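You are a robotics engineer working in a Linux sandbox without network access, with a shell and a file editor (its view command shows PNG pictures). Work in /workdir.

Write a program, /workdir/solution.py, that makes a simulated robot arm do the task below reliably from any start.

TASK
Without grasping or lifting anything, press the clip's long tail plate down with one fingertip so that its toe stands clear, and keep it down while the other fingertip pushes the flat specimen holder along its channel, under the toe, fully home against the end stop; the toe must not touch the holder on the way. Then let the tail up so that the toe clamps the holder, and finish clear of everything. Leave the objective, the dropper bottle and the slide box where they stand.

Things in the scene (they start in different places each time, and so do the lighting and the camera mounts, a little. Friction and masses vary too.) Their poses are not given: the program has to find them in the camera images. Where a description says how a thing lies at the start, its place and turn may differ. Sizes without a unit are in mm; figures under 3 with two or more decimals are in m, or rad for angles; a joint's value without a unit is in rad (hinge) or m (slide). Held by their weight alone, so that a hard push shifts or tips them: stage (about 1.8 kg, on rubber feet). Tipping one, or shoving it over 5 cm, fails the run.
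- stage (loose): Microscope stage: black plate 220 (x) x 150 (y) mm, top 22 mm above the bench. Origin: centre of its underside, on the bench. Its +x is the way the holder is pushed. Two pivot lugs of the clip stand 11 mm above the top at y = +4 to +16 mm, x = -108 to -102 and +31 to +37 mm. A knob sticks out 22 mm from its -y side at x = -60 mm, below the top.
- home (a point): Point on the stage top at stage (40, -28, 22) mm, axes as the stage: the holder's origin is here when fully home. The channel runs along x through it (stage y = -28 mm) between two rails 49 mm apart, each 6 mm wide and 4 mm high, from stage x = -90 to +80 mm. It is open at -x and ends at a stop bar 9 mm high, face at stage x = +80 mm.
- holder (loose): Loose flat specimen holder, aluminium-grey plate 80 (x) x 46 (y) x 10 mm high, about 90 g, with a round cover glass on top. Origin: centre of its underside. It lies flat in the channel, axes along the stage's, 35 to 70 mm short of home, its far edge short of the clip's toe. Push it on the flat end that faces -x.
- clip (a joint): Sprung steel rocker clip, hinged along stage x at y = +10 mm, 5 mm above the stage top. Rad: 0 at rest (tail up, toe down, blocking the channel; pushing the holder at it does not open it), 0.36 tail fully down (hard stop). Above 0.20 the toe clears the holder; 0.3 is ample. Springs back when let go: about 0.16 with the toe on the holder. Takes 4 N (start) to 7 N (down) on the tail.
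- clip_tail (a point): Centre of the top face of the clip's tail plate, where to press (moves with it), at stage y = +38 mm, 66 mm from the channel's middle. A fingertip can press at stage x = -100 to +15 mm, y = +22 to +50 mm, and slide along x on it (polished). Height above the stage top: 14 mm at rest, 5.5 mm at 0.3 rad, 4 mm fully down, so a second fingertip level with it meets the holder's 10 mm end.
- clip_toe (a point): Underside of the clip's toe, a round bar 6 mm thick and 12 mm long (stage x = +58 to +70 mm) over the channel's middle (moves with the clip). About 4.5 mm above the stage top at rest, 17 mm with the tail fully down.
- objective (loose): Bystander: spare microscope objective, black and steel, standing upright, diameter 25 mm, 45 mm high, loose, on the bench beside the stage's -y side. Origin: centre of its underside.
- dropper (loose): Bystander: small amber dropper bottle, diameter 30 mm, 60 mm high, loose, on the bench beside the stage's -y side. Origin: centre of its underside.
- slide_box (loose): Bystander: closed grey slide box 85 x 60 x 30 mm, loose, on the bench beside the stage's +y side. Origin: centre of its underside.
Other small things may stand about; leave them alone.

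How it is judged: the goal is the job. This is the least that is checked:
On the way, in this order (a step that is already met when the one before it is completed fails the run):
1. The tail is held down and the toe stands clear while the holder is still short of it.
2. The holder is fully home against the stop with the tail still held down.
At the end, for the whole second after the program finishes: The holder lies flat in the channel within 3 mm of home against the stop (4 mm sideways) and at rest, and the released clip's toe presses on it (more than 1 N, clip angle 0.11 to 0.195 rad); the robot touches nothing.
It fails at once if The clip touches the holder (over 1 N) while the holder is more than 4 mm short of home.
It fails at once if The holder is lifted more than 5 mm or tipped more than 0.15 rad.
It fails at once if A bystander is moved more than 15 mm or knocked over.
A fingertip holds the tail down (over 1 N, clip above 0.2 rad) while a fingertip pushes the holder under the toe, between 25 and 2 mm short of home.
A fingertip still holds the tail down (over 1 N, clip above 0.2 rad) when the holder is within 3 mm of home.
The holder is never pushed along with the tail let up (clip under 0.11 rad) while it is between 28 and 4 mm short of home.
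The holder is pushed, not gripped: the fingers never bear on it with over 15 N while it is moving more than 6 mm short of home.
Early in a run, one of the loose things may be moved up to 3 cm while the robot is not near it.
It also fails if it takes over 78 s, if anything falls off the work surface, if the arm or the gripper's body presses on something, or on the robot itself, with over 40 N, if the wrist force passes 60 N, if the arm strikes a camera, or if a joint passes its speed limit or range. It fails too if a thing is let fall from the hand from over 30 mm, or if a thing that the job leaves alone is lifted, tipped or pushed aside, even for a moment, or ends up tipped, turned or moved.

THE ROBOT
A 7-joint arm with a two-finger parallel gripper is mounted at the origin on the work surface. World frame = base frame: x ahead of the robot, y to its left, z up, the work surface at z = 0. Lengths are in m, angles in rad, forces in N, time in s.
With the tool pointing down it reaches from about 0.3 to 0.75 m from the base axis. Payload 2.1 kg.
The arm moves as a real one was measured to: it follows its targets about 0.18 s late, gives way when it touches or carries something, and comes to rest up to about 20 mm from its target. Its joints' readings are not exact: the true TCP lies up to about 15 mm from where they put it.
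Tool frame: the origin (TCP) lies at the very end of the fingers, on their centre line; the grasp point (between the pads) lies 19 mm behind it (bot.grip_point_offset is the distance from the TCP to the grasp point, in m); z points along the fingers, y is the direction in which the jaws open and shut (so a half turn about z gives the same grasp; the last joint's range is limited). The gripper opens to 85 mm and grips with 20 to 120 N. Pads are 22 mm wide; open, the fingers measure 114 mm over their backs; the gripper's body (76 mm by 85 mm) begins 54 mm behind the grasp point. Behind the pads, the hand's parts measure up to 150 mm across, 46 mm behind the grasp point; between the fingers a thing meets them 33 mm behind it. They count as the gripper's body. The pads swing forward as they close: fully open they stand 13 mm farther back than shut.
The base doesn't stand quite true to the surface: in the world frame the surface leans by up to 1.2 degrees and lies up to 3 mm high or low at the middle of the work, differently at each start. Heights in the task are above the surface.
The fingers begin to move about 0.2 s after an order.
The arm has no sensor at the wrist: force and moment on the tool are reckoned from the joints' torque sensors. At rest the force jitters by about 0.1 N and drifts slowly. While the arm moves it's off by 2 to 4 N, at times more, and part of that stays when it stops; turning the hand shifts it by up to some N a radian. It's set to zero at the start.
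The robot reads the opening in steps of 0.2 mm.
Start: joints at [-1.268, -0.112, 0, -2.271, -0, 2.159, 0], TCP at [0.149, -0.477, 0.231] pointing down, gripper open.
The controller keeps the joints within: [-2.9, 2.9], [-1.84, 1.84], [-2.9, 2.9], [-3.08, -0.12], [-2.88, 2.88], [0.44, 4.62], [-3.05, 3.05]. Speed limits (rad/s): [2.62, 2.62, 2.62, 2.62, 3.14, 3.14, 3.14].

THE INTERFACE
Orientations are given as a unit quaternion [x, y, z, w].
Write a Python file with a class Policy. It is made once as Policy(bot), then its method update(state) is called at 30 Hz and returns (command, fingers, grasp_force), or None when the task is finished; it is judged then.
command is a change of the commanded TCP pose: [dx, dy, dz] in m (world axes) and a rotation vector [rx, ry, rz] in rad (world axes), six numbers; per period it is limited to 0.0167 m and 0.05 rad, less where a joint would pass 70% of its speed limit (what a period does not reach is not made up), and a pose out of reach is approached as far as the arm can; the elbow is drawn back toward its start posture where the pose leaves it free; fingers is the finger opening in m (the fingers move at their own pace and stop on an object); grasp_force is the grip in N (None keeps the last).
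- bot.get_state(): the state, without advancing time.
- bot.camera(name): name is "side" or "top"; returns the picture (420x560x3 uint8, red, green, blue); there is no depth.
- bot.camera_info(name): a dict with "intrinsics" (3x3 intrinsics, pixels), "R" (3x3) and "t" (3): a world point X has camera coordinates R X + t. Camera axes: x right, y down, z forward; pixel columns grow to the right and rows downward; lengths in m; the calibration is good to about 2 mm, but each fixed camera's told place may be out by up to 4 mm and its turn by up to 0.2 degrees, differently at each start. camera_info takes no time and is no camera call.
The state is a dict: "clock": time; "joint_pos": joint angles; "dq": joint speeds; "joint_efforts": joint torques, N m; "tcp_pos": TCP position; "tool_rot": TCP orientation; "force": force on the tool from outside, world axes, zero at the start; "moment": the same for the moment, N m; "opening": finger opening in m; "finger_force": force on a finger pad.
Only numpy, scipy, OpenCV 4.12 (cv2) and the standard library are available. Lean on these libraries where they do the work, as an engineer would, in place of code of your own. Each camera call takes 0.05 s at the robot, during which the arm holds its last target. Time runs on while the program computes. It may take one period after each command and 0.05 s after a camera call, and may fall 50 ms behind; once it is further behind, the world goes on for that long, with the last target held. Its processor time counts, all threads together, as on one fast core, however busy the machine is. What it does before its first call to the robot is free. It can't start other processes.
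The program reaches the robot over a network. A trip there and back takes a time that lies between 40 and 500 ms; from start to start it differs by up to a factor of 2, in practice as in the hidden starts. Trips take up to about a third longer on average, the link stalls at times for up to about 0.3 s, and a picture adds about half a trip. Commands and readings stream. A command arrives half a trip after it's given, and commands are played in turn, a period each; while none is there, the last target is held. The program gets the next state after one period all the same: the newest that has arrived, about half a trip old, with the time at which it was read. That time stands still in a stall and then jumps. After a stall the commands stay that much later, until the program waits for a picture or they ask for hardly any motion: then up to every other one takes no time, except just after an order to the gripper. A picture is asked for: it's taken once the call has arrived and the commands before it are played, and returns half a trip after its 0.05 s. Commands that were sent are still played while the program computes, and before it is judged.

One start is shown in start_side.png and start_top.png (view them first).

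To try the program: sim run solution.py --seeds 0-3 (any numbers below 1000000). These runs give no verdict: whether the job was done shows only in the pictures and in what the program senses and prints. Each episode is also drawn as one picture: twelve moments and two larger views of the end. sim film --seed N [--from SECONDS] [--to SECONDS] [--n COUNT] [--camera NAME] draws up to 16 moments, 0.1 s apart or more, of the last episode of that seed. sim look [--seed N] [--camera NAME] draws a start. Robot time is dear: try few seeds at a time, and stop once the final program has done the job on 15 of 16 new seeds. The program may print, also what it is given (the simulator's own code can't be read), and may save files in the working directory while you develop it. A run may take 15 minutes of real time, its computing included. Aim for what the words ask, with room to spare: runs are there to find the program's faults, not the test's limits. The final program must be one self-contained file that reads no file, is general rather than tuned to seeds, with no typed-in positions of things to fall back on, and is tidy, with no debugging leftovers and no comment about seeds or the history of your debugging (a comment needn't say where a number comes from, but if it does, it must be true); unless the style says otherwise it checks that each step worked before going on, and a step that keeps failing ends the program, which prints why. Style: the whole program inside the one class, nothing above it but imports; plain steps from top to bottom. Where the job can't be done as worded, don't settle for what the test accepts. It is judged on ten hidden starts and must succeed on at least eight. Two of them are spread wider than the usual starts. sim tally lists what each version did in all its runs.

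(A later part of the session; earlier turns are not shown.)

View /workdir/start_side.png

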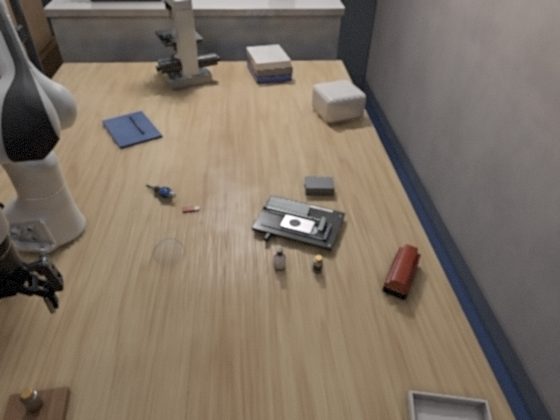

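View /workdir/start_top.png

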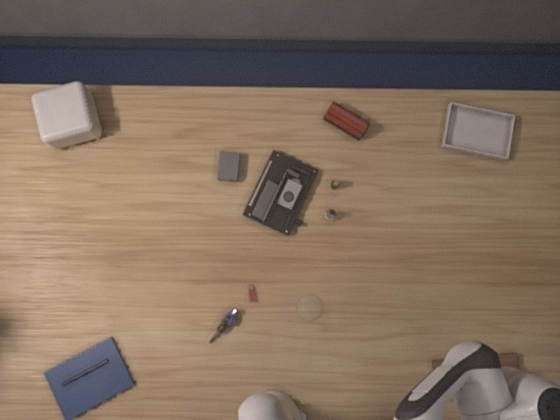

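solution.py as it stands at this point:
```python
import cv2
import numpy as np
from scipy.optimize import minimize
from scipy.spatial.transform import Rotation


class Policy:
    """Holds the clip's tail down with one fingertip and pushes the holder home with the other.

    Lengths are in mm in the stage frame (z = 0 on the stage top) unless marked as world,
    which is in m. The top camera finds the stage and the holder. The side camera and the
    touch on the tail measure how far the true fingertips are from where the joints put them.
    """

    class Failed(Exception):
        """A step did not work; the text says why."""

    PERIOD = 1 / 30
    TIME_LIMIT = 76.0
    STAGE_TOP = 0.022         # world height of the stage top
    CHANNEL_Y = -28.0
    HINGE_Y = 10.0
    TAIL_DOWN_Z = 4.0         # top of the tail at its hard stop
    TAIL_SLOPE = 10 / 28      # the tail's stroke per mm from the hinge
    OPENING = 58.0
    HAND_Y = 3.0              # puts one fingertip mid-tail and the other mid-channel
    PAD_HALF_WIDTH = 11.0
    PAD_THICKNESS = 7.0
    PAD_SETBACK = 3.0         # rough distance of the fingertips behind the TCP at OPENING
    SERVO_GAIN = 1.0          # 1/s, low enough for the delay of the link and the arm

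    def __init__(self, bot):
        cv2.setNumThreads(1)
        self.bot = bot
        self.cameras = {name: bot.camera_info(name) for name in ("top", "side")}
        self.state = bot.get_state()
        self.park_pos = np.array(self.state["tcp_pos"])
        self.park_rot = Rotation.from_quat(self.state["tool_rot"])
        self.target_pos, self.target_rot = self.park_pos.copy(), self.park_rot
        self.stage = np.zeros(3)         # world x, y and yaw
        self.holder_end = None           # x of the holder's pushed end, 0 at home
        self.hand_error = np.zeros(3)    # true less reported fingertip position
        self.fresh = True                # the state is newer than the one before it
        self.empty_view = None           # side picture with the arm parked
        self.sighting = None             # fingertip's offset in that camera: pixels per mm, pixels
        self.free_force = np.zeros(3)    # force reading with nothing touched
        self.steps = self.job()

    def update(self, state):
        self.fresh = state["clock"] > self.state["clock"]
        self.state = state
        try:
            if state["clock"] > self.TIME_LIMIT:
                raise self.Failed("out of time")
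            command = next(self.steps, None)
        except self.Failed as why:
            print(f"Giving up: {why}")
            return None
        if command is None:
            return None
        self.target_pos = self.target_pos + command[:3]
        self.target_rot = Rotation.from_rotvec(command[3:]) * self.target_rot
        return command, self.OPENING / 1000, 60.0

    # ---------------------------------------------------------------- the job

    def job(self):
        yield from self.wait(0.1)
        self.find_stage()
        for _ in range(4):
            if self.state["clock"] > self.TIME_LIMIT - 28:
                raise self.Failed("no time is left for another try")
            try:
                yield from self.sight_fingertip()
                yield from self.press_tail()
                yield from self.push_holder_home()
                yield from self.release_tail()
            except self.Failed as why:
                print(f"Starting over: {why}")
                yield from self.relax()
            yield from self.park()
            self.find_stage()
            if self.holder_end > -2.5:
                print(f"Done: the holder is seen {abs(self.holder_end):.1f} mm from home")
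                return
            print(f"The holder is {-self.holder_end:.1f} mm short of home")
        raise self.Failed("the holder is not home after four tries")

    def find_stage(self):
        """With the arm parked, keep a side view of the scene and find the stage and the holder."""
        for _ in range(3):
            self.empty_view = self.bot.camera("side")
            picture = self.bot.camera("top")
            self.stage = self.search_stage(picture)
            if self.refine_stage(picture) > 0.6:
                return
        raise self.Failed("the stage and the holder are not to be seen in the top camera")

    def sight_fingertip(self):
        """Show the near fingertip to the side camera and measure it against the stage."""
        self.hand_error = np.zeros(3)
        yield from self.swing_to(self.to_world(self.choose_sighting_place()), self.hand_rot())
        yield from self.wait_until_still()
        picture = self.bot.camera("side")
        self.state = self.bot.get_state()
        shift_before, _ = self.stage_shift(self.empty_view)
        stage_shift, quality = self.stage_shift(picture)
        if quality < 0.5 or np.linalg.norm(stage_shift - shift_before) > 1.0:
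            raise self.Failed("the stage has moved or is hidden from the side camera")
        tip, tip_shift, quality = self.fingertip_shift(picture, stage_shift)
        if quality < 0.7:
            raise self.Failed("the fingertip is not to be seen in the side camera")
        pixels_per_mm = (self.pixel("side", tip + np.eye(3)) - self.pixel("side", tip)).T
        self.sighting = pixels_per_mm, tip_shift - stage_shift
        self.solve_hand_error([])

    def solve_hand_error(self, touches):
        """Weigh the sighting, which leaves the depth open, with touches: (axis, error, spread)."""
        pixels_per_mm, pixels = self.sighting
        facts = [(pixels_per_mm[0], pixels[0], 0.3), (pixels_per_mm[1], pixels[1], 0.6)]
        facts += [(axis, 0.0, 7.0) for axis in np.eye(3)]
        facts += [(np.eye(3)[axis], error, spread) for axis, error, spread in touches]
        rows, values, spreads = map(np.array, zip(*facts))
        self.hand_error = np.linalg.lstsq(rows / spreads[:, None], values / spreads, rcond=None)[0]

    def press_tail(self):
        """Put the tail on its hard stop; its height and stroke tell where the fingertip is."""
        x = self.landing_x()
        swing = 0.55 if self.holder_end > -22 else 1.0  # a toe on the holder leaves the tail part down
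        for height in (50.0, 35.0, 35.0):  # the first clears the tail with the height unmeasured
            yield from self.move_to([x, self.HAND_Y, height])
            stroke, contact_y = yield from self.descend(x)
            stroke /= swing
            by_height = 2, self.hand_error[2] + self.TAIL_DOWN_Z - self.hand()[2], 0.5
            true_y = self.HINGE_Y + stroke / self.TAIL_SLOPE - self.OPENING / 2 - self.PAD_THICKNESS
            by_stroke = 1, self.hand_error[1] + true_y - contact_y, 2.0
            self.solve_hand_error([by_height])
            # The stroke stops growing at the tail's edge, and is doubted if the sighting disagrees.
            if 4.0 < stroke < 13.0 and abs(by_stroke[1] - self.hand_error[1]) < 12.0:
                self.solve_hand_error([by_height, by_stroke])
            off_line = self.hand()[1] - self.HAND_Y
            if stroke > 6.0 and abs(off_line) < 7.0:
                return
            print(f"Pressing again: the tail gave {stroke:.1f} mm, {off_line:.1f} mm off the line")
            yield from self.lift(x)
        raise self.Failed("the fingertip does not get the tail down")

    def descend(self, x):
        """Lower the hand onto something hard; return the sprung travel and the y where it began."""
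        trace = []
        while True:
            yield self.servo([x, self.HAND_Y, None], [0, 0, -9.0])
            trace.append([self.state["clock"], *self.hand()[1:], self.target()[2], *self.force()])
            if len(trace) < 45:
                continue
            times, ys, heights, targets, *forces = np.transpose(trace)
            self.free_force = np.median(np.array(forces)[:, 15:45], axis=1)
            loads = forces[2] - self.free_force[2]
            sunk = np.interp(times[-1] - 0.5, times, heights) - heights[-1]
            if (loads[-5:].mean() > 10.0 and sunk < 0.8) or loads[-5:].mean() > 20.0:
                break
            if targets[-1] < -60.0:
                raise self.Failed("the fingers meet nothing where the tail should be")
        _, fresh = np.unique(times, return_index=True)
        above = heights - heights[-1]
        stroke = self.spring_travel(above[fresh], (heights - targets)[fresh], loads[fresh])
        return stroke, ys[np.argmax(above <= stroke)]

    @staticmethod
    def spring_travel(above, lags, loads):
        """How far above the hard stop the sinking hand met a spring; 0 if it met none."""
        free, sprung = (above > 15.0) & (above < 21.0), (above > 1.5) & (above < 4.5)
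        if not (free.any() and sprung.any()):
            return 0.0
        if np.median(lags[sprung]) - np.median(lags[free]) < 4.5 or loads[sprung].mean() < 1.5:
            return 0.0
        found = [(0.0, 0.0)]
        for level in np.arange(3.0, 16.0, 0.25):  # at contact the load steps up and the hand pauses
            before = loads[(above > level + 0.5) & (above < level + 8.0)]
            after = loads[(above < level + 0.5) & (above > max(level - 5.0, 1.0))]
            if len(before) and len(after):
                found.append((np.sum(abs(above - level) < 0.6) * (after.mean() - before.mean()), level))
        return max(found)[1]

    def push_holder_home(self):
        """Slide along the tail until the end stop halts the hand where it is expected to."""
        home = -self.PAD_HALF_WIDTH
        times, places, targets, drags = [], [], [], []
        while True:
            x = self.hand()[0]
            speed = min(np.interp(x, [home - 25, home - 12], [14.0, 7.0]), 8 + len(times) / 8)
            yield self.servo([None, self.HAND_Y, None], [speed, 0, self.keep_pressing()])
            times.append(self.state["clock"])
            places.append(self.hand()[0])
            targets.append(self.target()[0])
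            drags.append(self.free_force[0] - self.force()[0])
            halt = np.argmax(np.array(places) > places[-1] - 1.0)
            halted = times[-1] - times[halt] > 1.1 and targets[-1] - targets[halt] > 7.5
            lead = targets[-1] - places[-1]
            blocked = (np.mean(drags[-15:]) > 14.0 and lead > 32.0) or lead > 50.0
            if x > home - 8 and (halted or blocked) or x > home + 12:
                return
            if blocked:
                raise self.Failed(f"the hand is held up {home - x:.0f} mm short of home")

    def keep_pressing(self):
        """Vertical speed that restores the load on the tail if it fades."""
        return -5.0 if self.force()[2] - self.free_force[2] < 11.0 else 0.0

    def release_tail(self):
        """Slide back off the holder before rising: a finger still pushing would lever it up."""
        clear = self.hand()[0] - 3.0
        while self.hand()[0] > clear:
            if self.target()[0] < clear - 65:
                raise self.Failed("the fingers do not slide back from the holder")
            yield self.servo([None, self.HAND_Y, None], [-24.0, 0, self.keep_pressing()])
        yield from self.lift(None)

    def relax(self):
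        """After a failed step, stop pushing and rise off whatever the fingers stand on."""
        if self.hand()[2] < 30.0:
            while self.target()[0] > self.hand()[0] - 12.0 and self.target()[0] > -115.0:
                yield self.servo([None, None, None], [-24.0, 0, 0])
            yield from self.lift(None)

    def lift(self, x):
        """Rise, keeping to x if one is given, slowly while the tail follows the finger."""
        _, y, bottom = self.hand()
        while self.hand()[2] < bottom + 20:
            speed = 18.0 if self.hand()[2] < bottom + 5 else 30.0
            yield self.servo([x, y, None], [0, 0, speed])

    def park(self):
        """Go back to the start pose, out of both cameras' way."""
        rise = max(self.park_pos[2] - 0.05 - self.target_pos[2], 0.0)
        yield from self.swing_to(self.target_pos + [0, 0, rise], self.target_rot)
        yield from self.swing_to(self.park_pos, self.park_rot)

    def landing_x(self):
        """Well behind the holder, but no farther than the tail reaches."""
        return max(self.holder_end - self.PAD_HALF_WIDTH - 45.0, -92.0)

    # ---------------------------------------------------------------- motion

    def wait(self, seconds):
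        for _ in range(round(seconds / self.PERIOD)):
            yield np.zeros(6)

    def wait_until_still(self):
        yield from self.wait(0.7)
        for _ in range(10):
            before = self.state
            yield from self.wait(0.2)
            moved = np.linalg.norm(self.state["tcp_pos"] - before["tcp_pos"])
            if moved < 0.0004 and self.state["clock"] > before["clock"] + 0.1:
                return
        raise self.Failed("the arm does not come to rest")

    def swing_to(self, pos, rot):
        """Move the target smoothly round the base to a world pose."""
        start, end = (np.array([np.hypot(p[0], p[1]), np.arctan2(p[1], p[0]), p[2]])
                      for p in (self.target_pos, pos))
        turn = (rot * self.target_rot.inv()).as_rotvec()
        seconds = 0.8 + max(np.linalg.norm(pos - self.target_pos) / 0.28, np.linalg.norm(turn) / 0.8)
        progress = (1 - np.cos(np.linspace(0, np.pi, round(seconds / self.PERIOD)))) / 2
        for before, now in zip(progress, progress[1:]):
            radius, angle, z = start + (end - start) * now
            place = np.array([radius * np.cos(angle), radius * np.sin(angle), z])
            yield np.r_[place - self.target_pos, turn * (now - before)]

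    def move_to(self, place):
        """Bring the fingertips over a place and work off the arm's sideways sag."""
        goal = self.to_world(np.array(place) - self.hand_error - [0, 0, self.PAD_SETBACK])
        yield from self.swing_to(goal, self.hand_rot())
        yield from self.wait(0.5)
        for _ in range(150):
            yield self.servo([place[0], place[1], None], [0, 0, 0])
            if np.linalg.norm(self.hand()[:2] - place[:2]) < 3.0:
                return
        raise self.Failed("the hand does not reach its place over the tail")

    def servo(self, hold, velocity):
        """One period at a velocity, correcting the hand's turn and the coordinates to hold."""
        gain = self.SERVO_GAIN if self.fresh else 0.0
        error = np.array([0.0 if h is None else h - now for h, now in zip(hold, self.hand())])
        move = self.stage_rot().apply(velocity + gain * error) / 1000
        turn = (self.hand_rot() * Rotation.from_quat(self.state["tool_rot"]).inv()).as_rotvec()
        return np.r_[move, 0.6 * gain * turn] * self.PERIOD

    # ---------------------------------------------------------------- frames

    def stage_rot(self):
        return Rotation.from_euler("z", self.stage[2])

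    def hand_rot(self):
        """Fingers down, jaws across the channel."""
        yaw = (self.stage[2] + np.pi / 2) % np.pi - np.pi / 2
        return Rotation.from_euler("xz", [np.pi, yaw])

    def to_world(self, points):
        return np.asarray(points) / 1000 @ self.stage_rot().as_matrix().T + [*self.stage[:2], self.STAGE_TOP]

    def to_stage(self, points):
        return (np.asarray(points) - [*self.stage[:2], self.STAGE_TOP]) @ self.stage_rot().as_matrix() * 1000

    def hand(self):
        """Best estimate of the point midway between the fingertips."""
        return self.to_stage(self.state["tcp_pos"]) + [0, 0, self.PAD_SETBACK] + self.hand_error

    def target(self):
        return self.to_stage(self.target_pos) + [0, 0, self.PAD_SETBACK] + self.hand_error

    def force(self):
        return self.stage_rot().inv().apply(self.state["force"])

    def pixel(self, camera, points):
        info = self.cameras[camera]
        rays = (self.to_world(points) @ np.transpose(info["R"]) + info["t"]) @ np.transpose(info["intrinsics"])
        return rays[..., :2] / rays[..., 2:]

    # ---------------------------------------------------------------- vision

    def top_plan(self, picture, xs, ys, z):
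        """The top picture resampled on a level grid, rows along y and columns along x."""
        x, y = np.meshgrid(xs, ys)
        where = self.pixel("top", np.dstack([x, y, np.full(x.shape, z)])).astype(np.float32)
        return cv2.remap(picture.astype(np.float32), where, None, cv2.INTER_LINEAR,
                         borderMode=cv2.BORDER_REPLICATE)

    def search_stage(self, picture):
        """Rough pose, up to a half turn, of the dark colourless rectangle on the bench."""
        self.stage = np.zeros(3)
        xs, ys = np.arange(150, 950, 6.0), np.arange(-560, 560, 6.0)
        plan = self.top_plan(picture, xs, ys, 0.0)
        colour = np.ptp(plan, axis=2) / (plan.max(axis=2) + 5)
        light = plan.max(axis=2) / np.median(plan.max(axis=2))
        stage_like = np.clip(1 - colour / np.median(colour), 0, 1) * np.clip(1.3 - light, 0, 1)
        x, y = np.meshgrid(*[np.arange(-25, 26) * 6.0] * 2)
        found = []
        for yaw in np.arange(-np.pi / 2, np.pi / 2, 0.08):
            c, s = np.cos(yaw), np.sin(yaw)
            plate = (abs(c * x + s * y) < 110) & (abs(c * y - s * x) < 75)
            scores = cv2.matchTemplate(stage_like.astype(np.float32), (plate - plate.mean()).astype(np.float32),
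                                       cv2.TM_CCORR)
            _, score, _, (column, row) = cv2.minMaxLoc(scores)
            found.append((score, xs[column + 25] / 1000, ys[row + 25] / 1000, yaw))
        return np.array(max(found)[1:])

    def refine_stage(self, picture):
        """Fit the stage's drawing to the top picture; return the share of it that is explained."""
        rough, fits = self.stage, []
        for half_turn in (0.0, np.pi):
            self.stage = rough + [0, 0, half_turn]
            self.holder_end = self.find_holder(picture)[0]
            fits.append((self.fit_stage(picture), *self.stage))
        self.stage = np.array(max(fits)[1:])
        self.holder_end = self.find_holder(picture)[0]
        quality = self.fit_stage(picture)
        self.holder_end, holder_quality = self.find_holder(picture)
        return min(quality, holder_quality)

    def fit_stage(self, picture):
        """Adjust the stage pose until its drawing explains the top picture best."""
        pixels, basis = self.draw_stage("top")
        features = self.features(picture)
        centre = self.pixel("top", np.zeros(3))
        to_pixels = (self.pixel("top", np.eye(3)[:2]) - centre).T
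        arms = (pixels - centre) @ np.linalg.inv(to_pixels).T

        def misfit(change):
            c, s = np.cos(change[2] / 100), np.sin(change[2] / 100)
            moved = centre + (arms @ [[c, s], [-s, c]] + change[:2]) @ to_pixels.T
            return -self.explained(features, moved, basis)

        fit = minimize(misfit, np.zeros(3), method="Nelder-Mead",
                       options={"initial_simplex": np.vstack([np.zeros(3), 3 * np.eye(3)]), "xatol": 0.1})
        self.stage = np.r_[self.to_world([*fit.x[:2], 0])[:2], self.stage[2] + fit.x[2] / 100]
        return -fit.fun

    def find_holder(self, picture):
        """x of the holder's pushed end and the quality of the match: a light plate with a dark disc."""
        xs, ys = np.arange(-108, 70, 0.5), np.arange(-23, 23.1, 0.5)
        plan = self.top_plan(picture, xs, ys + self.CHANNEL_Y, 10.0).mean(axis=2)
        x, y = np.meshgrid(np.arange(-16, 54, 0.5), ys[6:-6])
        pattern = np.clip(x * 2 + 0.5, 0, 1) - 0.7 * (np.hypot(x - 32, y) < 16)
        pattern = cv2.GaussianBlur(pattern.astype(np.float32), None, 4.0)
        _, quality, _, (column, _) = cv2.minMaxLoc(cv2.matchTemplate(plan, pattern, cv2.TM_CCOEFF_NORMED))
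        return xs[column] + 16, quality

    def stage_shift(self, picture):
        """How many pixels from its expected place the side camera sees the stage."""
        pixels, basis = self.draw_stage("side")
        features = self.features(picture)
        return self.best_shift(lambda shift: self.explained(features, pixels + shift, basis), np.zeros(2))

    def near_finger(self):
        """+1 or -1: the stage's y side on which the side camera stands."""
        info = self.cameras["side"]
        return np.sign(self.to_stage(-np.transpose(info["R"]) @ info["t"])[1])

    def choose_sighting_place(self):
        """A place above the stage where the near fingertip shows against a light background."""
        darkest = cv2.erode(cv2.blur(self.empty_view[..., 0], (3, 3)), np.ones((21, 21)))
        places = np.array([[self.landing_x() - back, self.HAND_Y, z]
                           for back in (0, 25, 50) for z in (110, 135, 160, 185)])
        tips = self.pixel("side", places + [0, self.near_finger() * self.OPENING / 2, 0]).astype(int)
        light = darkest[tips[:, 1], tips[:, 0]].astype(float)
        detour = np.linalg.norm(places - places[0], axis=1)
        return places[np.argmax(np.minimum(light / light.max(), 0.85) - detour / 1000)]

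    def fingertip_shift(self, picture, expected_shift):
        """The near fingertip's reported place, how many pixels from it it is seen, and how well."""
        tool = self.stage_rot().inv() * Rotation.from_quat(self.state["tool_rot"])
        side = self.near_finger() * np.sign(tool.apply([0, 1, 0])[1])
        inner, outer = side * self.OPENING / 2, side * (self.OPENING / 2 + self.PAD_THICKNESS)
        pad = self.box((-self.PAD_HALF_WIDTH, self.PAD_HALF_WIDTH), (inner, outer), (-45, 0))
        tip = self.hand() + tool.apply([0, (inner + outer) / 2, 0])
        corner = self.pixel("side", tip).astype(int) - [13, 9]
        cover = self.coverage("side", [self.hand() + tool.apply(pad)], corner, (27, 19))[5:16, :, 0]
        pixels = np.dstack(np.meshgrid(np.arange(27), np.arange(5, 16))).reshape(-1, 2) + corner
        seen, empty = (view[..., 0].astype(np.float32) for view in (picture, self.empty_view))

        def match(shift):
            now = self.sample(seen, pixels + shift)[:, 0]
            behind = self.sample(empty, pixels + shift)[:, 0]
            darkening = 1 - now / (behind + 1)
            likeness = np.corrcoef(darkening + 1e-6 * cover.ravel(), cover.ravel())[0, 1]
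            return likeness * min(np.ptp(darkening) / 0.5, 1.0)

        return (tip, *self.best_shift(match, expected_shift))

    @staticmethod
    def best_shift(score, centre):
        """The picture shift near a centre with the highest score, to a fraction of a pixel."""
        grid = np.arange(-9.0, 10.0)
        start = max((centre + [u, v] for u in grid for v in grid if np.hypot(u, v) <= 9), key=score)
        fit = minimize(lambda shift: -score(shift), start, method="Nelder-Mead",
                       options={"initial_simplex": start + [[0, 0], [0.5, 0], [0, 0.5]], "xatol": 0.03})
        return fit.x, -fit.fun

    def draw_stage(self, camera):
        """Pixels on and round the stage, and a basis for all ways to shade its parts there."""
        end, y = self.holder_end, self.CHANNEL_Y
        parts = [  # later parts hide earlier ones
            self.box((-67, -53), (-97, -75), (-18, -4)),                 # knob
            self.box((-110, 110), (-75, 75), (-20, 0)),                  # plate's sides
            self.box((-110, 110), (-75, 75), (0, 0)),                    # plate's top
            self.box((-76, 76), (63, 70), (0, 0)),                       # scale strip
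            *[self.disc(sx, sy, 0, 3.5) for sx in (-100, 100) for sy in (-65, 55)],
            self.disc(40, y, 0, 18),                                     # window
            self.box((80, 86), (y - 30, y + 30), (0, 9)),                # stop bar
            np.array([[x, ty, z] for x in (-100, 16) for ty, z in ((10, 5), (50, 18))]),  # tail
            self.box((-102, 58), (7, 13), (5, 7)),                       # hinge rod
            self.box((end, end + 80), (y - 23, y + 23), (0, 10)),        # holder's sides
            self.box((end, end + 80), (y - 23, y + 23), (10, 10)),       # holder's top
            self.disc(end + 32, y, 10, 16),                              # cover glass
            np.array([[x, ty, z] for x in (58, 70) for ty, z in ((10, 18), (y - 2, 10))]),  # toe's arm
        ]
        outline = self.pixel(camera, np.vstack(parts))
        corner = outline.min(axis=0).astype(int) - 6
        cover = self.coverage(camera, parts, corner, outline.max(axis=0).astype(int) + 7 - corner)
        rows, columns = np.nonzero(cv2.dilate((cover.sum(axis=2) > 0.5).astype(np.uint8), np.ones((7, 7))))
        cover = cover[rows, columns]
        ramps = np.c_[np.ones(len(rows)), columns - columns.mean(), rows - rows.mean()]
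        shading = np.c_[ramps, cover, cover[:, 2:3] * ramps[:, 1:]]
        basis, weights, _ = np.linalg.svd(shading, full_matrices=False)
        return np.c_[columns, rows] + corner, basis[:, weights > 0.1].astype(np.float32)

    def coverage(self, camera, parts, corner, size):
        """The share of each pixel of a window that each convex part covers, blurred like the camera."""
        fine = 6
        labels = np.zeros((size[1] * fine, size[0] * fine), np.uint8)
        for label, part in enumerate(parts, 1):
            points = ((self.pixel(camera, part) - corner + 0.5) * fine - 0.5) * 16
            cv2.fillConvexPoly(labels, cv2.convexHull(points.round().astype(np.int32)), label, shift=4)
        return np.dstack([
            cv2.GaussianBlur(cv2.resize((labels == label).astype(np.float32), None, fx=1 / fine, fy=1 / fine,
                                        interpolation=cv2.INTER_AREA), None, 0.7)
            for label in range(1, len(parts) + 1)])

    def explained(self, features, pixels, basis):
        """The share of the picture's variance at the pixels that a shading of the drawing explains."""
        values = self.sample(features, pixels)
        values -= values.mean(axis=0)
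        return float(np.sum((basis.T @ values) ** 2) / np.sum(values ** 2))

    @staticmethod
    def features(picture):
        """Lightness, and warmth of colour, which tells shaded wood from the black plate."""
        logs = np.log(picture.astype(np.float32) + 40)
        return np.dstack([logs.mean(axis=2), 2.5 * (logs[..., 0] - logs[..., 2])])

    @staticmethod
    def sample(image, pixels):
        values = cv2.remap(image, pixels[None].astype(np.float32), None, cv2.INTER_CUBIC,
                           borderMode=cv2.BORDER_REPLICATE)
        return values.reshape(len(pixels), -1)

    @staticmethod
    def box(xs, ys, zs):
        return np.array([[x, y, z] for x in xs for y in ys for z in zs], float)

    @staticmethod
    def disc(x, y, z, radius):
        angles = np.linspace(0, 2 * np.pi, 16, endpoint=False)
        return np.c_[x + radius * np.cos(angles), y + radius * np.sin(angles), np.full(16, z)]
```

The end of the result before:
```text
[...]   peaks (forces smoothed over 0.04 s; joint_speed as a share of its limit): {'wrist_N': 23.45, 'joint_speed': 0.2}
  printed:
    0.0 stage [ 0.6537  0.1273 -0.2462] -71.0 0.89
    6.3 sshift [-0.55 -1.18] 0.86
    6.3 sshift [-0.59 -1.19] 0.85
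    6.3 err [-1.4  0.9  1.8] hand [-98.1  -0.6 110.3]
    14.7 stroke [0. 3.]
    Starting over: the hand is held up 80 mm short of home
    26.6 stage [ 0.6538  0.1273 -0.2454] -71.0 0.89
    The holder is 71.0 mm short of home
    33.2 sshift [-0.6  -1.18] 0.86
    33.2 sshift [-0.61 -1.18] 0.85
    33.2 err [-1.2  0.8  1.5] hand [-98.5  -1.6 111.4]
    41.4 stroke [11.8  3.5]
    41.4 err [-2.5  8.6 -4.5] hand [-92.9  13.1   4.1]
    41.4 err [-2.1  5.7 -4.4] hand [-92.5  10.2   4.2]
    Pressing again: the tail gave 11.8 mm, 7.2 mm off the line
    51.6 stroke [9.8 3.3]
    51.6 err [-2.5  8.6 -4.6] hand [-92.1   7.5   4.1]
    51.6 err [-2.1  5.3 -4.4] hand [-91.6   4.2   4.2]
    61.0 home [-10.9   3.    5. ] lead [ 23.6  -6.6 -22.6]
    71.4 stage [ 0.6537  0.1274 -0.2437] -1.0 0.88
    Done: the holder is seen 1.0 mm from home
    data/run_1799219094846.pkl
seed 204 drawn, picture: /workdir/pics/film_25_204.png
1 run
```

```bash
cd /workdir; python3 - <<'E'
s=open('solution.py').read()
def rep(a,b):
    global s
    assert s.count(a)==1,a
    s=s.replace(a,b)
rep('TIME_LIMIT = 76.0','TIME_LIMIT = 75.0')
rep('''            if self.state["clock"] > self.TIME_LIMIT - 28:
''','''            # A holder that is all but home is only unclamped again if time is ample.
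            if self.state["clock"] > self.TIME_LIMIT - (38 if self.holder_end > -4 else 27):
''')
rep('if x > home - 8 and (halted or blocked) or x > home + 12:','if (x > home - 8 and (halted or blocked)) or x > home + 12:')
rep('''            halt = np.argmax(np.array(places) > places[-1] - 1.0)
''','''            halt = np.argmax(np.array(places) > places[-1] - 1.0)  # start of the last mm of travel
''')
rep('''            lead = targets[-1] - places[-1]
''','''            lead = targets[-1] - places[-1]  # the arm is soft: its target runs ahead under load
''')
rep('''            self.holder_end = self.find_holder(picture)[0]
            fits''','''            self.holder_end, _ = self.find_holder(picture)
            fits''')
rep('self.holder_end = self.find_holder(picture)[0]','self.holder_end, _ = self.find_holder(picture)')
rep('    PAD_HALF_WIDTH = 11.0','    PAD_HALF_WIDTH = 11.0')
open('solution.py','w').write(s)
E
sed -n 1,290p solution.py; awk 'length>112' solution.py
```

```bash
cd /workdir; sim run solution.py --seeds 1000-1007
```

```text
import cv2
import numpy as np
from scipy.optimize import minimize
from scipy.spatial.transform import Rotation


class Policy:
    """Holds the clip's tail down with one fingertip and pushes the holder home with the other.

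    Lengths are in mm in the stage frame (z = 0 on the stage top) unless marked as world,
    which is in m. The top camera finds the stage and the holder. The side camera and the
    touch on the tail measure how far the true fingertips are from where the joints put them.
    """

    class Failed(Exception):
        """A step did not work; the text says why."""

    PERIOD = 1 / 30
    TIME_LIMIT = 75.0
    STAGE_TOP = 0.022         # world height of the stage top
    CHANNEL_Y = -28.0
    HINGE_Y = 10.0
    TAIL_DOWN_Z = 4.0         # top of the tail at its hard stop
    TAIL_SLOPE = 10 / 28      # the tail's stroke per mm from the hinge
    OPENING = 58.0
    HAND_Y = 3.0              # puts one fingertip mid-tail and the other mid-channel
    PAD_HALF_WIDTH = 11.0
    PAD_THICKNESS = 7.0
    PAD_SETBACK = 3.0         # rough distance of the fingertips behind the TCP at OPENING
    SERVO_GAIN = 1.0          # 1/s, low enough for the delay of the link and the arm

    def __init__(self, bot):
        cv2.setNumThreads(1)
        self.bot = bot
        self.cameras = {name: bot.camera_info(name) for name in ("top", "side")}
        self.state = bot.get_state()
        self.park_pos = np.array(self.state["tcp_pos"])
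        self.park_rot = Rotation.from_quat(self.state["tool_rot"])
        self.target_pos, self.target_rot = self.park_pos.copy(), self.park_rot
        self.stage = np.zeros(3)         # world x, y and yaw
        self.holder_end = None           # x of the holder's pushed end, 0 at home
        self.hand_error = np.zeros(3)    # true less reported fingertip position
        self.fresh = True                # the state is newer than the one before it
        self.empty_view = None           # side picture with the arm parked
        self.sighting = None             # fingertip's offset in that camera: pixels per mm, pixels
        self.free_force = np.zeros(3)    # force reading with nothing touched
        self.steps = self.job()

    def update(self, state):
        self.fresh = state["clock"] > self.state["clock"]
        self.state = state
        try:
            if state["clock"] > self.TIME_LIMIT:
                raise self.Failed("out of time")
            command = next(self.steps, None)
        except self.Failed as why:
            print(f"Giving up: {why}")
            return None
        if command is None:
            return None
        self.target_pos = self.target_pos + command[:3]
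        self.target_rot = Rotation.from_rotvec(command[3:]) * self.target_rot
        return command, self.OPENING / 1000, 60.0

    # ---------------------------------------------------------------- the job

    def job(self):
        yield from self.wait(0.1)
        self.find_stage()
        for _ in range(4):
            # A holder that is all but home is only unclamped again if time is ample.
            if self.state["clock"] > self.TIME_LIMIT - (38 if self.holder_end > -4 else 27):
                raise self.Failed("no time is left for another try")
            try:
                yield from self.sight_fingertip()
                yield from self.press_tail()
                yield from self.push_holder_home()
                yield from self.release_tail()
            except self.Failed as why:
                print(f"Starting over: {why}")
                yield from self.relax()
            yield from self.park()
            self.find_stage()
            if self.holder_end > -2.5:
                print(f"Done: the holder is seen {abs(self.holder_end):.1f} mm from home")
                return
            print(f"The holder is {-self.holder_end:.1f} mm short of home")
        raise self.Failed("the holder is not home after four tries")

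    def find_stage(self):
        """With the arm parked, keep a side view of the scene and find the stage and the holder."""
        for _ in range(3):
            self.empty_view = self.bot.camera("side")
            picture = self.bot.camera("top")
            self.stage = self.search_stage(picture)
            if self.refine_stage(picture) > 0.6:
                return
        raise self.Failed("the stage and the holder are not to be seen in the top camera")

    def sight_fingertip(self):
        """Show the near fingertip to the side camera and measure it against the stage."""
        self.hand_error = np.zeros(3)
        yield from self.swing_to(self.to_world(self.choose_sighting_place()), self.hand_rot())
        yield from self.wait_until_still()
        picture = self.bot.camera("side")
        self.state = self.bot.get_state()
        shift_before, _ = self.stage_shift(self.empty_view)
        stage_shift, quality = self.stage_shift(picture)
        if quality < 0.5 or np.linalg.norm(stage_shift - shift_before) > 1.0:
            raise self.Failed("the stage has moved or is hidden from the side camera")
        tip, tip_shift, quality = self.fingertip_shift(picture, stage_shift)
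        if quality < 0.7:
            raise self.Failed("the fingertip is not to be seen in the side camera")
        pixels_per_mm = (self.pixel("side", tip + np.eye(3)) - self.pixel("side", tip)).T
        self.sighting = pixels_per_mm, tip_shift - stage_shift
        self.solve_hand_error([])

    def solve_hand_error(self, touches):
        """Weigh the sighting, which leaves the depth open, with touches: (axis, error, spread)."""
        pixels_per_mm, pixels = self.sighting
        facts = [(pixels_per_mm[0], pixels[0], 0.3), (pixels_per_mm[1], pixels[1], 0.6)]
        facts += [(axis, 0.0, 7.0) for axis in np.eye(3)]
        facts += [(np.eye(3)[axis], error, spread) for axis, error, spread in touches]
        rows, values, spreads = map(np.array, zip(*facts))
        self.hand_error = np.linalg.lstsq(rows / spreads[:, None], values / spreads, rcond=None)[0]

    def press_tail(self):
        """Put the tail on its hard stop; its height and stroke tell where the fingertip is."""
        x = self.landing_x()
        swing = 0.55 if self.holder_end > -22 else 1.0  # a toe on the holder leaves the tail part down
        for height in (50.0, 35.0, 35.0):  # the first clears the tail with the height unmeasured
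            yield from self.move_to([x, self.HAND_Y, height])
            stroke, contact_y = yield from self.descend(x)
            stroke /= swing
            by_height = 2, self.hand_error[2] + self.TAIL_DOWN_Z - self.hand()[2], 0.5
            true_y = self.HINGE_Y + stroke / self.TAIL_SLOPE - self.OPENING / 2 - self.PAD_THICKNESS
            by_stroke = 1, self.hand_error[1] + true_y - contact_y, 2.0
            self.solve_hand_error([by_height])
            # The stroke stops growing at the tail's edge, and is doubted if the sighting disagrees.
            if 4.0 < stroke < 13.0 and abs(by_stroke[1] - self.hand_error[1]) < 12.0:
                self.solve_hand_error([by_height, by_stroke])
            off_line = self.hand()[1] - self.HAND_Y
            if stroke > 6.0 and abs(off_line) < 7.0:
                return
            print(f"Pressing again: the tail gave {stroke:.1f} mm, {off_line:.1f} mm off the line")
            yield from self.lift(x)
        raise self.Failed("the fingertip does not get the tail down")

    def descend(self, x):
        """Lower the hand onto something hard; return the sprung travel and the y where it began."""
        trace = []
        while True:
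            yield self.servo([x, self.HAND_Y, None], [0, 0, -9.0])
            trace.append([self.state["clock"], *self.hand()[1:], self.target()[2], *self.force()])
            if len(trace) < 45:
                continue
            times, ys, heights, targets, *forces = np.transpose(trace)
            self.free_force = np.median(np.array(forces)[:, 15:45], axis=1)
            loads = forces[2] - self.free_force[2]
            sunk = np.interp(times[-1] - 0.5, times, heights) - heights[-1]
            if (loads[-5:].mean() > 10.0 and sunk < 0.8) or loads[-5:].mean() > 20.0:
                break
            if targets[-1] < -60.0:
                raise self.Failed("the fingers meet nothing where the tail should be")
        _, fresh = np.unique(times, return_index=True)
        above = heights - heights[-1]
        stroke = self.spring_travel(above[fresh], (heights - targets)[fresh], loads[fresh])
        return stroke, ys[np.argmax(above <= stroke)]

    @staticmethod
    def spring_travel(above, lags, loads):
        """How far above the hard stop the sinking hand met a spring; 0 if it met none."""
        free, sprung = (above > 15.0) & (above < 21.0), (above > 1.5) & (above < 4.5)
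        if not (free.any() and sprung.any()):
            return 0.0
        if np.median(lags[sprung]) - np.median(lags[free]) < 4.5 or loads[sprung].mean() < 1.5:
            return 0.0
        found = [(0.0, 0.0)]
        for level in np.arange(3.0, 16.0, 0.25):  # at contact the load steps up and the hand pauses
            before = loads[(above > level + 0.5) & (above < level + 8.0)]
            after = loads[(above < level + 0.5) & (above > max(level - 5.0, 1.0))]
            if len(before) and len(after):
                found.append((np.sum(abs(above - level) < 0.6) * (after.mean() - before.mean()), level))
        return max(found)[1]

    def push_holder_home(self):
        """Slide along the tail until the end stop halts the hand where it is expected to."""
        home = -self.PAD_HALF_WIDTH
        times, places, targets, drags = [], [], [], []
        while True:
            x = self.hand()[0]
            speed = min(np.interp(x, [home - 25, home - 12], [14.0, 7.0]), 8 + len(times) / 8)
            yield self.servo([None, self.HAND_Y, None], [speed, 0, self.keep_pressing()])
            times.append(self.state["clock"])
            places.append(self.hand()[0])
            targets.append(self.target()[0])
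            drags.append(self.free_force[0] - self.force()[0])
            halt = np.argmax(np.array(places) > places[-1] - 1.0)  # start of the last mm of travel
            halted = times[-1] - times[halt] > 1.1 and targets[-1] - targets[halt] > 7.5
            lead = targets[-1] - places[-1]  # the arm is soft: its target runs ahead under load
            blocked = (np.mean(drags[-15:]) > 14.0 and lead > 32.0) or lead > 50.0
            if (x > home - 8 and (halted or blocked)) or x > home + 12:
                return
            if blocked:
                raise self.Failed(f"the hand is held up {home - x:.0f} mm short of home")

    def keep_pressing(self):
        """Vertical speed that restores the load on the tail if it fades."""
        return -5.0 if self.force()[2] - self.free_force[2] < 11.0 else 0.0

    def release_tail(self):
        """Slide back off the holder before rising: a finger still pushing would lever it up."""
        clear = self.hand()[0] - 3.0
        while self.hand()[0] > clear:
            if self.target()[0] < clear - 65:
                raise self.Failed("the fingers do not slide back from the holder")
            yield self.servo([None, self.HAND_Y, None], [-24.0, 0, self.keep_pressing()])
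        yield from self.lift(None)

    def relax(self):
        """After a failed step, stop pushing and rise off whatever the fingers stand on."""
        if self.hand()[2] < 30.0:
            while self.target()[0] > self.hand()[0] - 12.0 and self.target()[0] > -115.0:
                yield self.servo([None, None, None], [-24.0, 0, 0])
            yield from self.lift(None)

    def lift(self, x):
        """Rise, keeping to x if one is given, slowly while the tail follows the finger."""
        _, y, bottom = self.hand()
        while self.hand()[2] < bottom + 20:
            speed = 18.0 if self.hand()[2] < bottom + 5 else 30.0
            yield self.servo([x, y, None], [0, 0, speed])

    def park(self):
        """Go back to the start pose, out of both cameras' way."""
        rise = max(self.park_pos[2] - 0.05 - self.target_pos[2], 0.0)
        yield from self.swing_to(self.target_pos + [0, 0, rise], self.target_rot)
        yield from self.swing_to(self.park_pos, self.park_rot)

    def landing_x(self):
        """Well behind the holder, but no farther than the tail reaches."""
        return max(self.holder_end - self.PAD_HALF_WIDTH - 45.0, -92.0)

    # ---------------------------------------------------------------- motion

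    def wait(self, seconds):
        for _ in range(round(seconds / self.PERIOD)):
            yield np.zeros(6)

    def wait_until_still(self):
        yield from self.wait(0.7)
        for _ in range(10):
            before = self.state
            yield from self.wait(0.2)
            moved = np.linalg.norm(self.state["tcp_pos"] - before["tcp_pos"])
            if moved < 0.0004 and self.state["clock"] > before["clock"] + 0.1:
                return
        raise self.Failed("the arm does not come to rest")

    def swing_to(self, pos, rot):
        """Move the target smoothly round the base to a world pose."""
        start, end = (np.array([np.hypot(p[0], p[1]), np.arctan2(p[1], p[0]), p[2]])
                      for p in (self.target_pos, pos))
        turn = (rot * self.target_rot.inv()).as_rotvec()
        seconds = 0.8 + max(np.linalg.norm(pos - self.target_pos) / 0.28, np.linalg.norm(turn) / 0.8)
        progress = (1 - np.cos(np.linspace(0, np.pi, round(seconds / self.PERIOD)))) / 2
        for before, now in zip(progress, progress[1:]):
            radius, angle, z = start + (end - start) * now
            place = np.array([radius * np.cos(angle), radius * np.sin(angle), z])
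            yield np.r_[place - self.target_pos, turn * (now - before)]

    def move_to(self, place):
        """Bring the fingertips over a place and work off the arm's sideways sag."""
        goal = self.to_world(np.array(place) - self.hand_error - [0, 0, self.PAD_SETBACK])
        yield from self.swing_to(goal, self.hand_rot())
        yield from self.wait(0.5)
        for _ in range(150):
            yield self.servo([place[0], place[1], None], [0, 0, 0])
            if np.linalg.norm(self.hand()[:2] - place[:2]) < 3.0:
                return
        raise self.Failed("the hand does not reach its place over the tail")

    def servo(self, hold, velocity):
        """One period at a velocity, correcting the hand's turn and the coordinates to hold."""
        gain = self.SERVO_GAIN if self.fresh else 0.0
        error = np.array([0.0 if h is None else h - now for h, now in zip(hold, self.hand())])
        move = self.stage_rot().apply(velocity + gain * error) / 1000
        turn = (self.hand_rot() * Rotation.from_quat(self.state["tool_rot"]).inv()).as_rotvec()
        return np.r_[move, 0.6 * gain * turn] * self.PERIOD
```

```text
seed 1000: ran (37.08 s, 0.11 s of it while the program computed)
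  peaks (forces smoothed over 0.04 s; joint_speed as a share of its limit): {'wrist_N': 23.94, 'joint_speed': 0.18}
  printed:
    Done: the holder is seen 0.5 mm from home
seed 1001: ran (37.81 s, 0.13 s of it while the program computed)
  peaks (forces smoothed over 0.04 s; joint_speed as a share of its limit): {'wrist_N': 21.36, 'joint_speed': 0.15}
  printed:
    Done: the holder is seen 0.5 mm from home
seed 1002: ran (34.47 s, 0.23 s of it while the program computed)
  peaks (forces smoothed over 0.04 s; joint_speed as a share of its limit): {'wrist_N': 20.0, 'joint_speed': 0.15}
  printed:
    Done: the holder is seen 1.0 mm from home
seed 1003: ran (36.29 s, 0.13 s of it while the program computed)
  peaks (forces smoothed over 0.04 s; joint_speed as a share of its limit): {'wrist_N': 22.91, 'joint_speed': 0.2}
  printed:
    Done: the holder is seen 0.5 mm from home
seed 1004: ran (38.11 s, 0.33 s of it while the program computed)
  peaks (forces smoothed over 0.04 s; joint_speed as a share of its limit): {'wrist_N': 24.03, 'joint_speed': 0.15}
  printed:
    Done: the holder is seen 0.0 mm from home
seed 1005: ran (36.3 s, 0.17 s of it while the program computed)
  peaks (forces smoothed over 0.04 s; joint_speed as a share of its limit): {'wrist_N': 20.64, 'joint_speed': 0.19}
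  printed:
    Done: the holder is seen 0.0 mm from home
seed 1006: ran (38.0 s, 0.11 s of it while the program computed)
  peaks (forces smoothed over 0.04 s; joint_speed as a share of its limit): {'wrist_N': 24.98, 'joint_speed': 0.17}
  printed:
    Done: the holder is seen 0.0 mm from home
seed 1007: ran (39.08 s, 0.1 s of it while the program computed)
  peaks (forces smoothed over 0.04 s; joint_speed as a share of its limit): {'wrist_N': 23.27, 'joint_speed': 0.18}
  printed:
    Done: the holder is seen 0.5 mm from home
seed 1000 drawn, picture: /workdir/pics/film_33_1000.png
seed 1001 drawn, picture: /workdir/pics/film_33_1001.png
seed 1002 drawn, picture: /workdir/pics/film_33_1002.png
seed 1003 drawn, picture: /workdir/pics/film_33_1003.png
seed 1004 drawn, picture: /workdir/pics/film_33_1004.png
seed 1005 drawn, picture: /workdir/pics/film_33_1005.png
seed 1006 drawn, picture: /workdir/pics/film_33_1006.png
seed 1007 drawn, picture: /workdir/pics/film_33_1007.png
8 run
```

```bash
cd /workdir; sim run solution.py --seeds 1008-1015 | grep -v drawn; python3 - <<'E'
import cv2,glob,numpy as np
o=[]
for s in range(1000,1016):
    im=cv2.imread(glob.glob(f'pics/film_*_{s}.png')[0])
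    first=cv2.resize(im[0:225,0:300],(600,450),interpolation=cv2.INTER_CUBIC)[150:330,170:430]
    o.append(np.vstack([first,im[675:,600:][150:330,170:430]]))
cv2.imwrite('z.png',np.vstack([np.hstack(o[i:i+6]+[o[0]*0]*(6-len(o[i:i+6]))) for i in (0,6,12)]))
o=[cv2.resize(cv2.imread(glob.glob(f'pics/film_*_{s}.png')[0])[675:,:600][140:330,170:420],None,fx=1.6,fy=1.6,interpolation=cv2.INTER_CUBIC) for s in range(1000,1016)]
cv2.imwrite('z2.png',np.vstack([np.hstack(o[i:i+4]) for i in range(0,16,4)]))
E
sim film --seed 1010 --from 14 --to 30 --n 12; sim tally
```

View /workdir/z.png

View /workdir/z2.png

```text
seed 1008: ran (38.34 s, 0.21 s of it while the program computed)
  peaks (forces smoothed over 0.04 s; joint_speed as a share of its limit): {'wrist_N': 23.1, 'joint_speed': 0.19}
  printed:
    Done: the holder is seen 0.0 mm from home
seed 1009: ran (37.62 s, 0.22 s of it while the program computed)
  peaks (forces smoothed over 0.04 s; joint_speed as a share of its limit): {'wrist_N': 20.92, 'joint_speed': 0.19}
  printed:
    Done: the holder is seen 0.5 mm from home
seed 1010: ran (37.74 s, 0.32 s of it while the program computed)
  peaks (forces smoothed over 0.04 s; joint_speed as a share of its limit): {'wrist_N': 21.62, 'joint_speed': 0.17}
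  printed:
    Done: the holder is seen 0.5 mm from home
seed 1011: ran (36.46 s, 0.22 s of it while the program computed)
  peaks (forces smoothed over 0.04 s; joint_speed as a share of its limit): {'wrist_N': 23.71, 'joint_speed': 0.19}
  printed:
    Done: the holder is seen 1.0 mm from home
seed 1012: ran (35.25 s, 0.16 s of it while the program computed)
  peaks (forces smoothed over 0.04 s; joint_speed as a share of its limit): {'wrist_N': 19.03, 'joint_speed': 0.17}
  printed:
    Done: the holder is seen 0.5 mm from home
seed 1013: ran (36.59 s, 0.13 s of it while the program computed)
  peaks (forces smoothed over 0.04 s; joint_speed as a share of its limit): {'wrist_N': 19.28, 'joint_speed': 0.16}
  printed:
    Done: the holder is seen 0.5 mm from home
seed 1014: ran (35.23 s, 0.13 s of it while the program computed)
  peaks (forces smoothed over 0.04 s; joint_speed as a share of its limit): {'wrist_N': 18.28, 'joint_speed': 0.15}
  printed:
    Done: the holder is seen 0.5 mm from home
seed 1015: ran (49.47 s, 0.11 s of it while the program computed)
  peaks (forces smoothed over 0.04 s; joint_speed as a share of its limit): {'wrist_N': 21.54, 'joint_speed': 0.2}
  printed:
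    Pressing again: the tail gave 12.5 mm, 9.5 mm off the line
    Done: the holder is seen 1.5 mm from home
8 run
picture: /workdir/pics/part_3_1010.png
version 1, cap.py: 6 runs, on seeds 0-5; peak wrist force 0 N, highest fall 0 mm, largest shift of a thing to be left alone 0 mm
version 2, ex1.py: 1 runs, on seeds 0; peak wrist force 22 N, highest fall 0 mm, largest shift of a thing to be left alone 0 mm
version 3, dev.py: 2 runs, on seeds 0-1; peak wrist force 21 N, highest fall 0 mm, largest shift of a thing to be left alone 0 mm
version 4, dev.py: 5 runs, on seeds 2-6; peak wrist force 24 N, highest fall 0 mm, largest shift of a thing to be left alone 0 mm
version 5, dev.py: 6 runs, on seeds 200-205; peak wrist force 24 N, highest fall 0 mm, largest shift of a thing to be left alone 0 mm
version 6, injA.py: 1 runs, on seeds 204; peak wrist force 26 N, highest fall 0 mm, largest shift of a thing to be left alone 0 mm
version 7, injB.py: 1 runs, on seeds 201; peak wrist force 24 N, highest fall 0 mm, largest shift of a thing to be left alone 0 mm
version 8, injC.py: 1 runs, on seeds 202; peak wrist force 20 N, highest fall 0 mm, largest shift of a thing to be left alone 0 mm
version 9, injA.py: 1 runs, on seeds 204; peak wrist force 22 N, highest fall 0 mm, largest shift of a thing to be left alone 0 mm
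version 10, injD.py: 1 runs, on seeds 204; peak wrist force 23 N, highest fall 0 mm, largest shift of a thing to be left alone 0 mm
version 11, solution.py as it stands: 16 runs, on seeds 1000-1015; peak wrist force 25 N, highest fall 0 mm, largest shift of a thing to be left alone 0 mm
```

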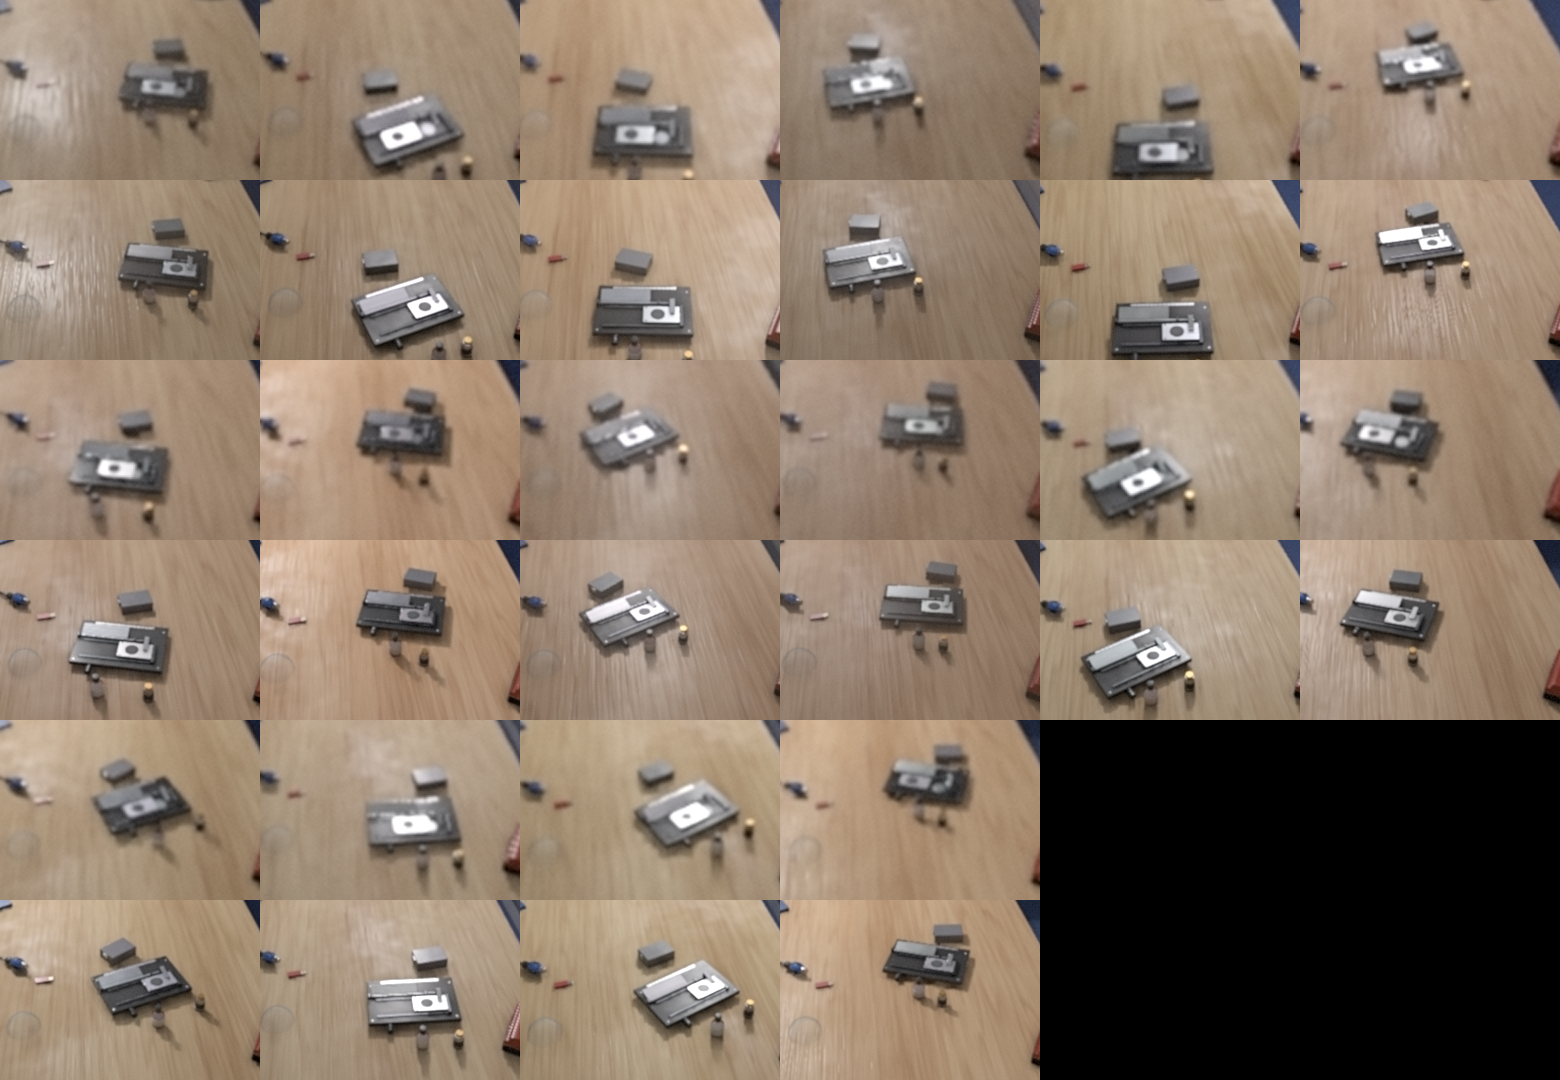

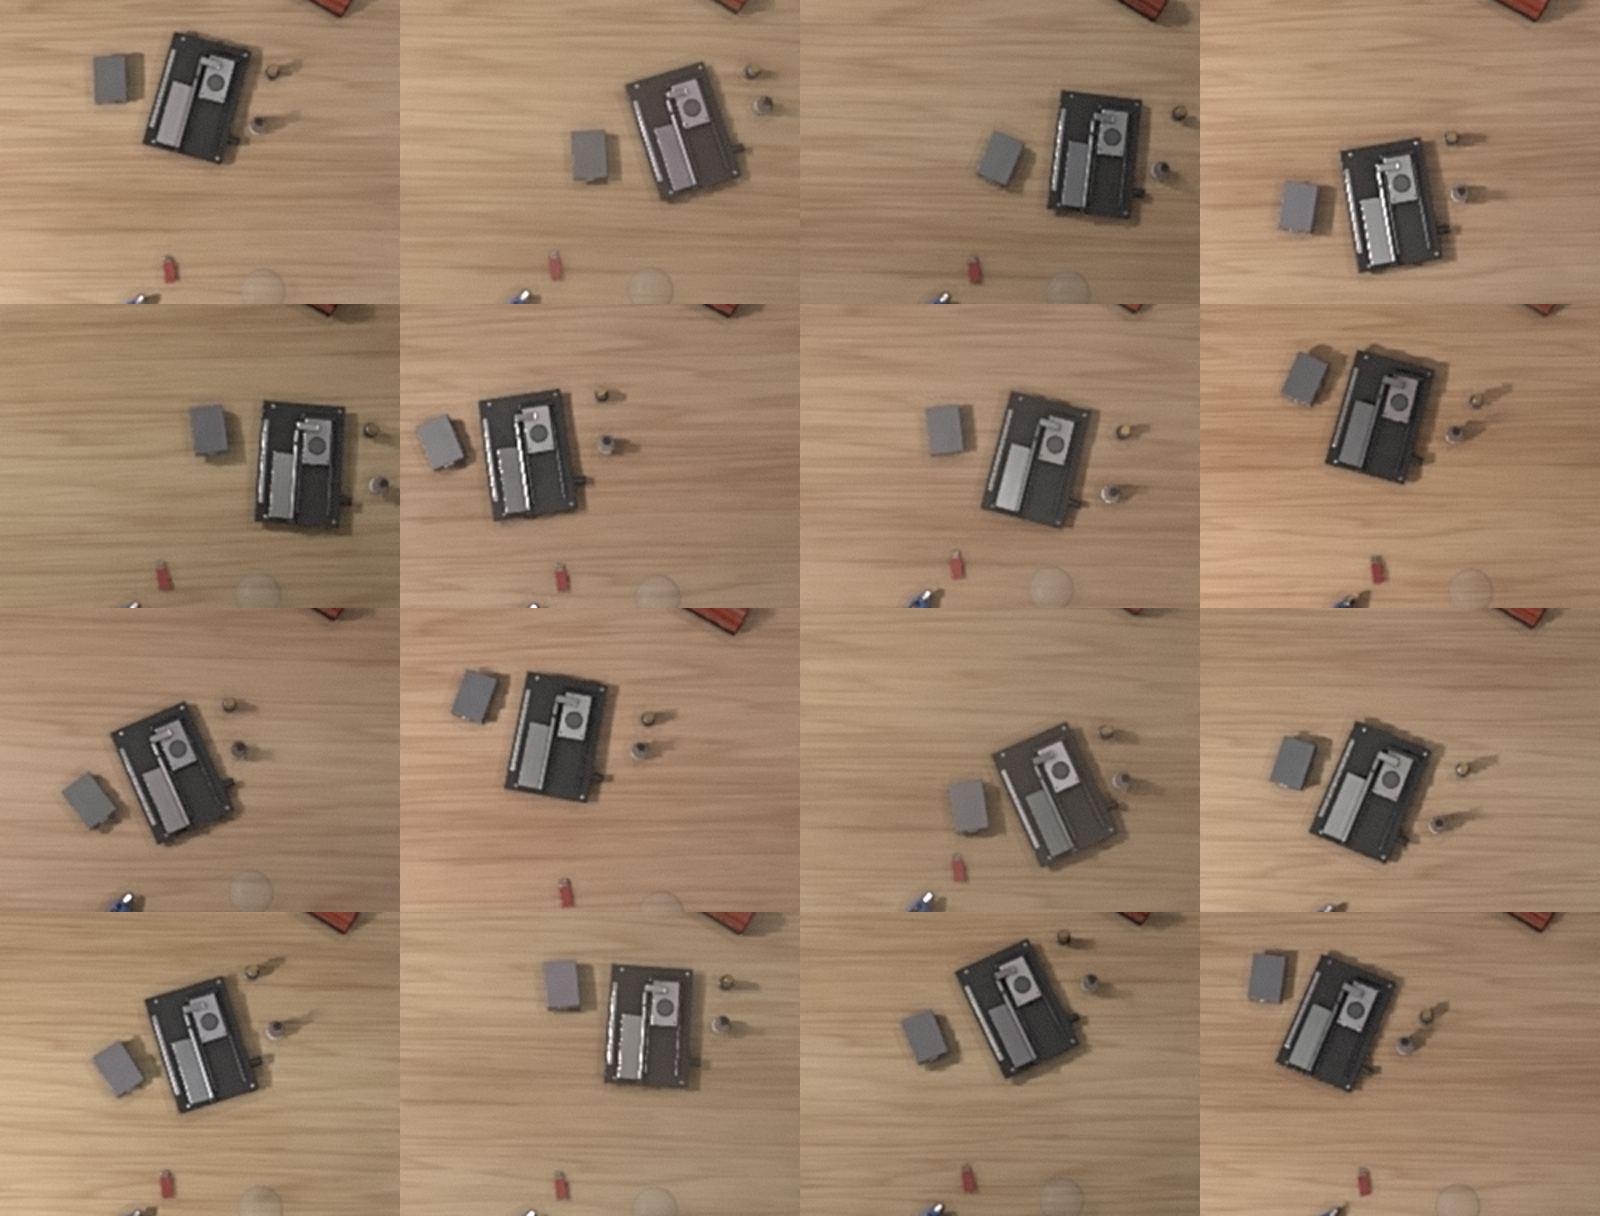

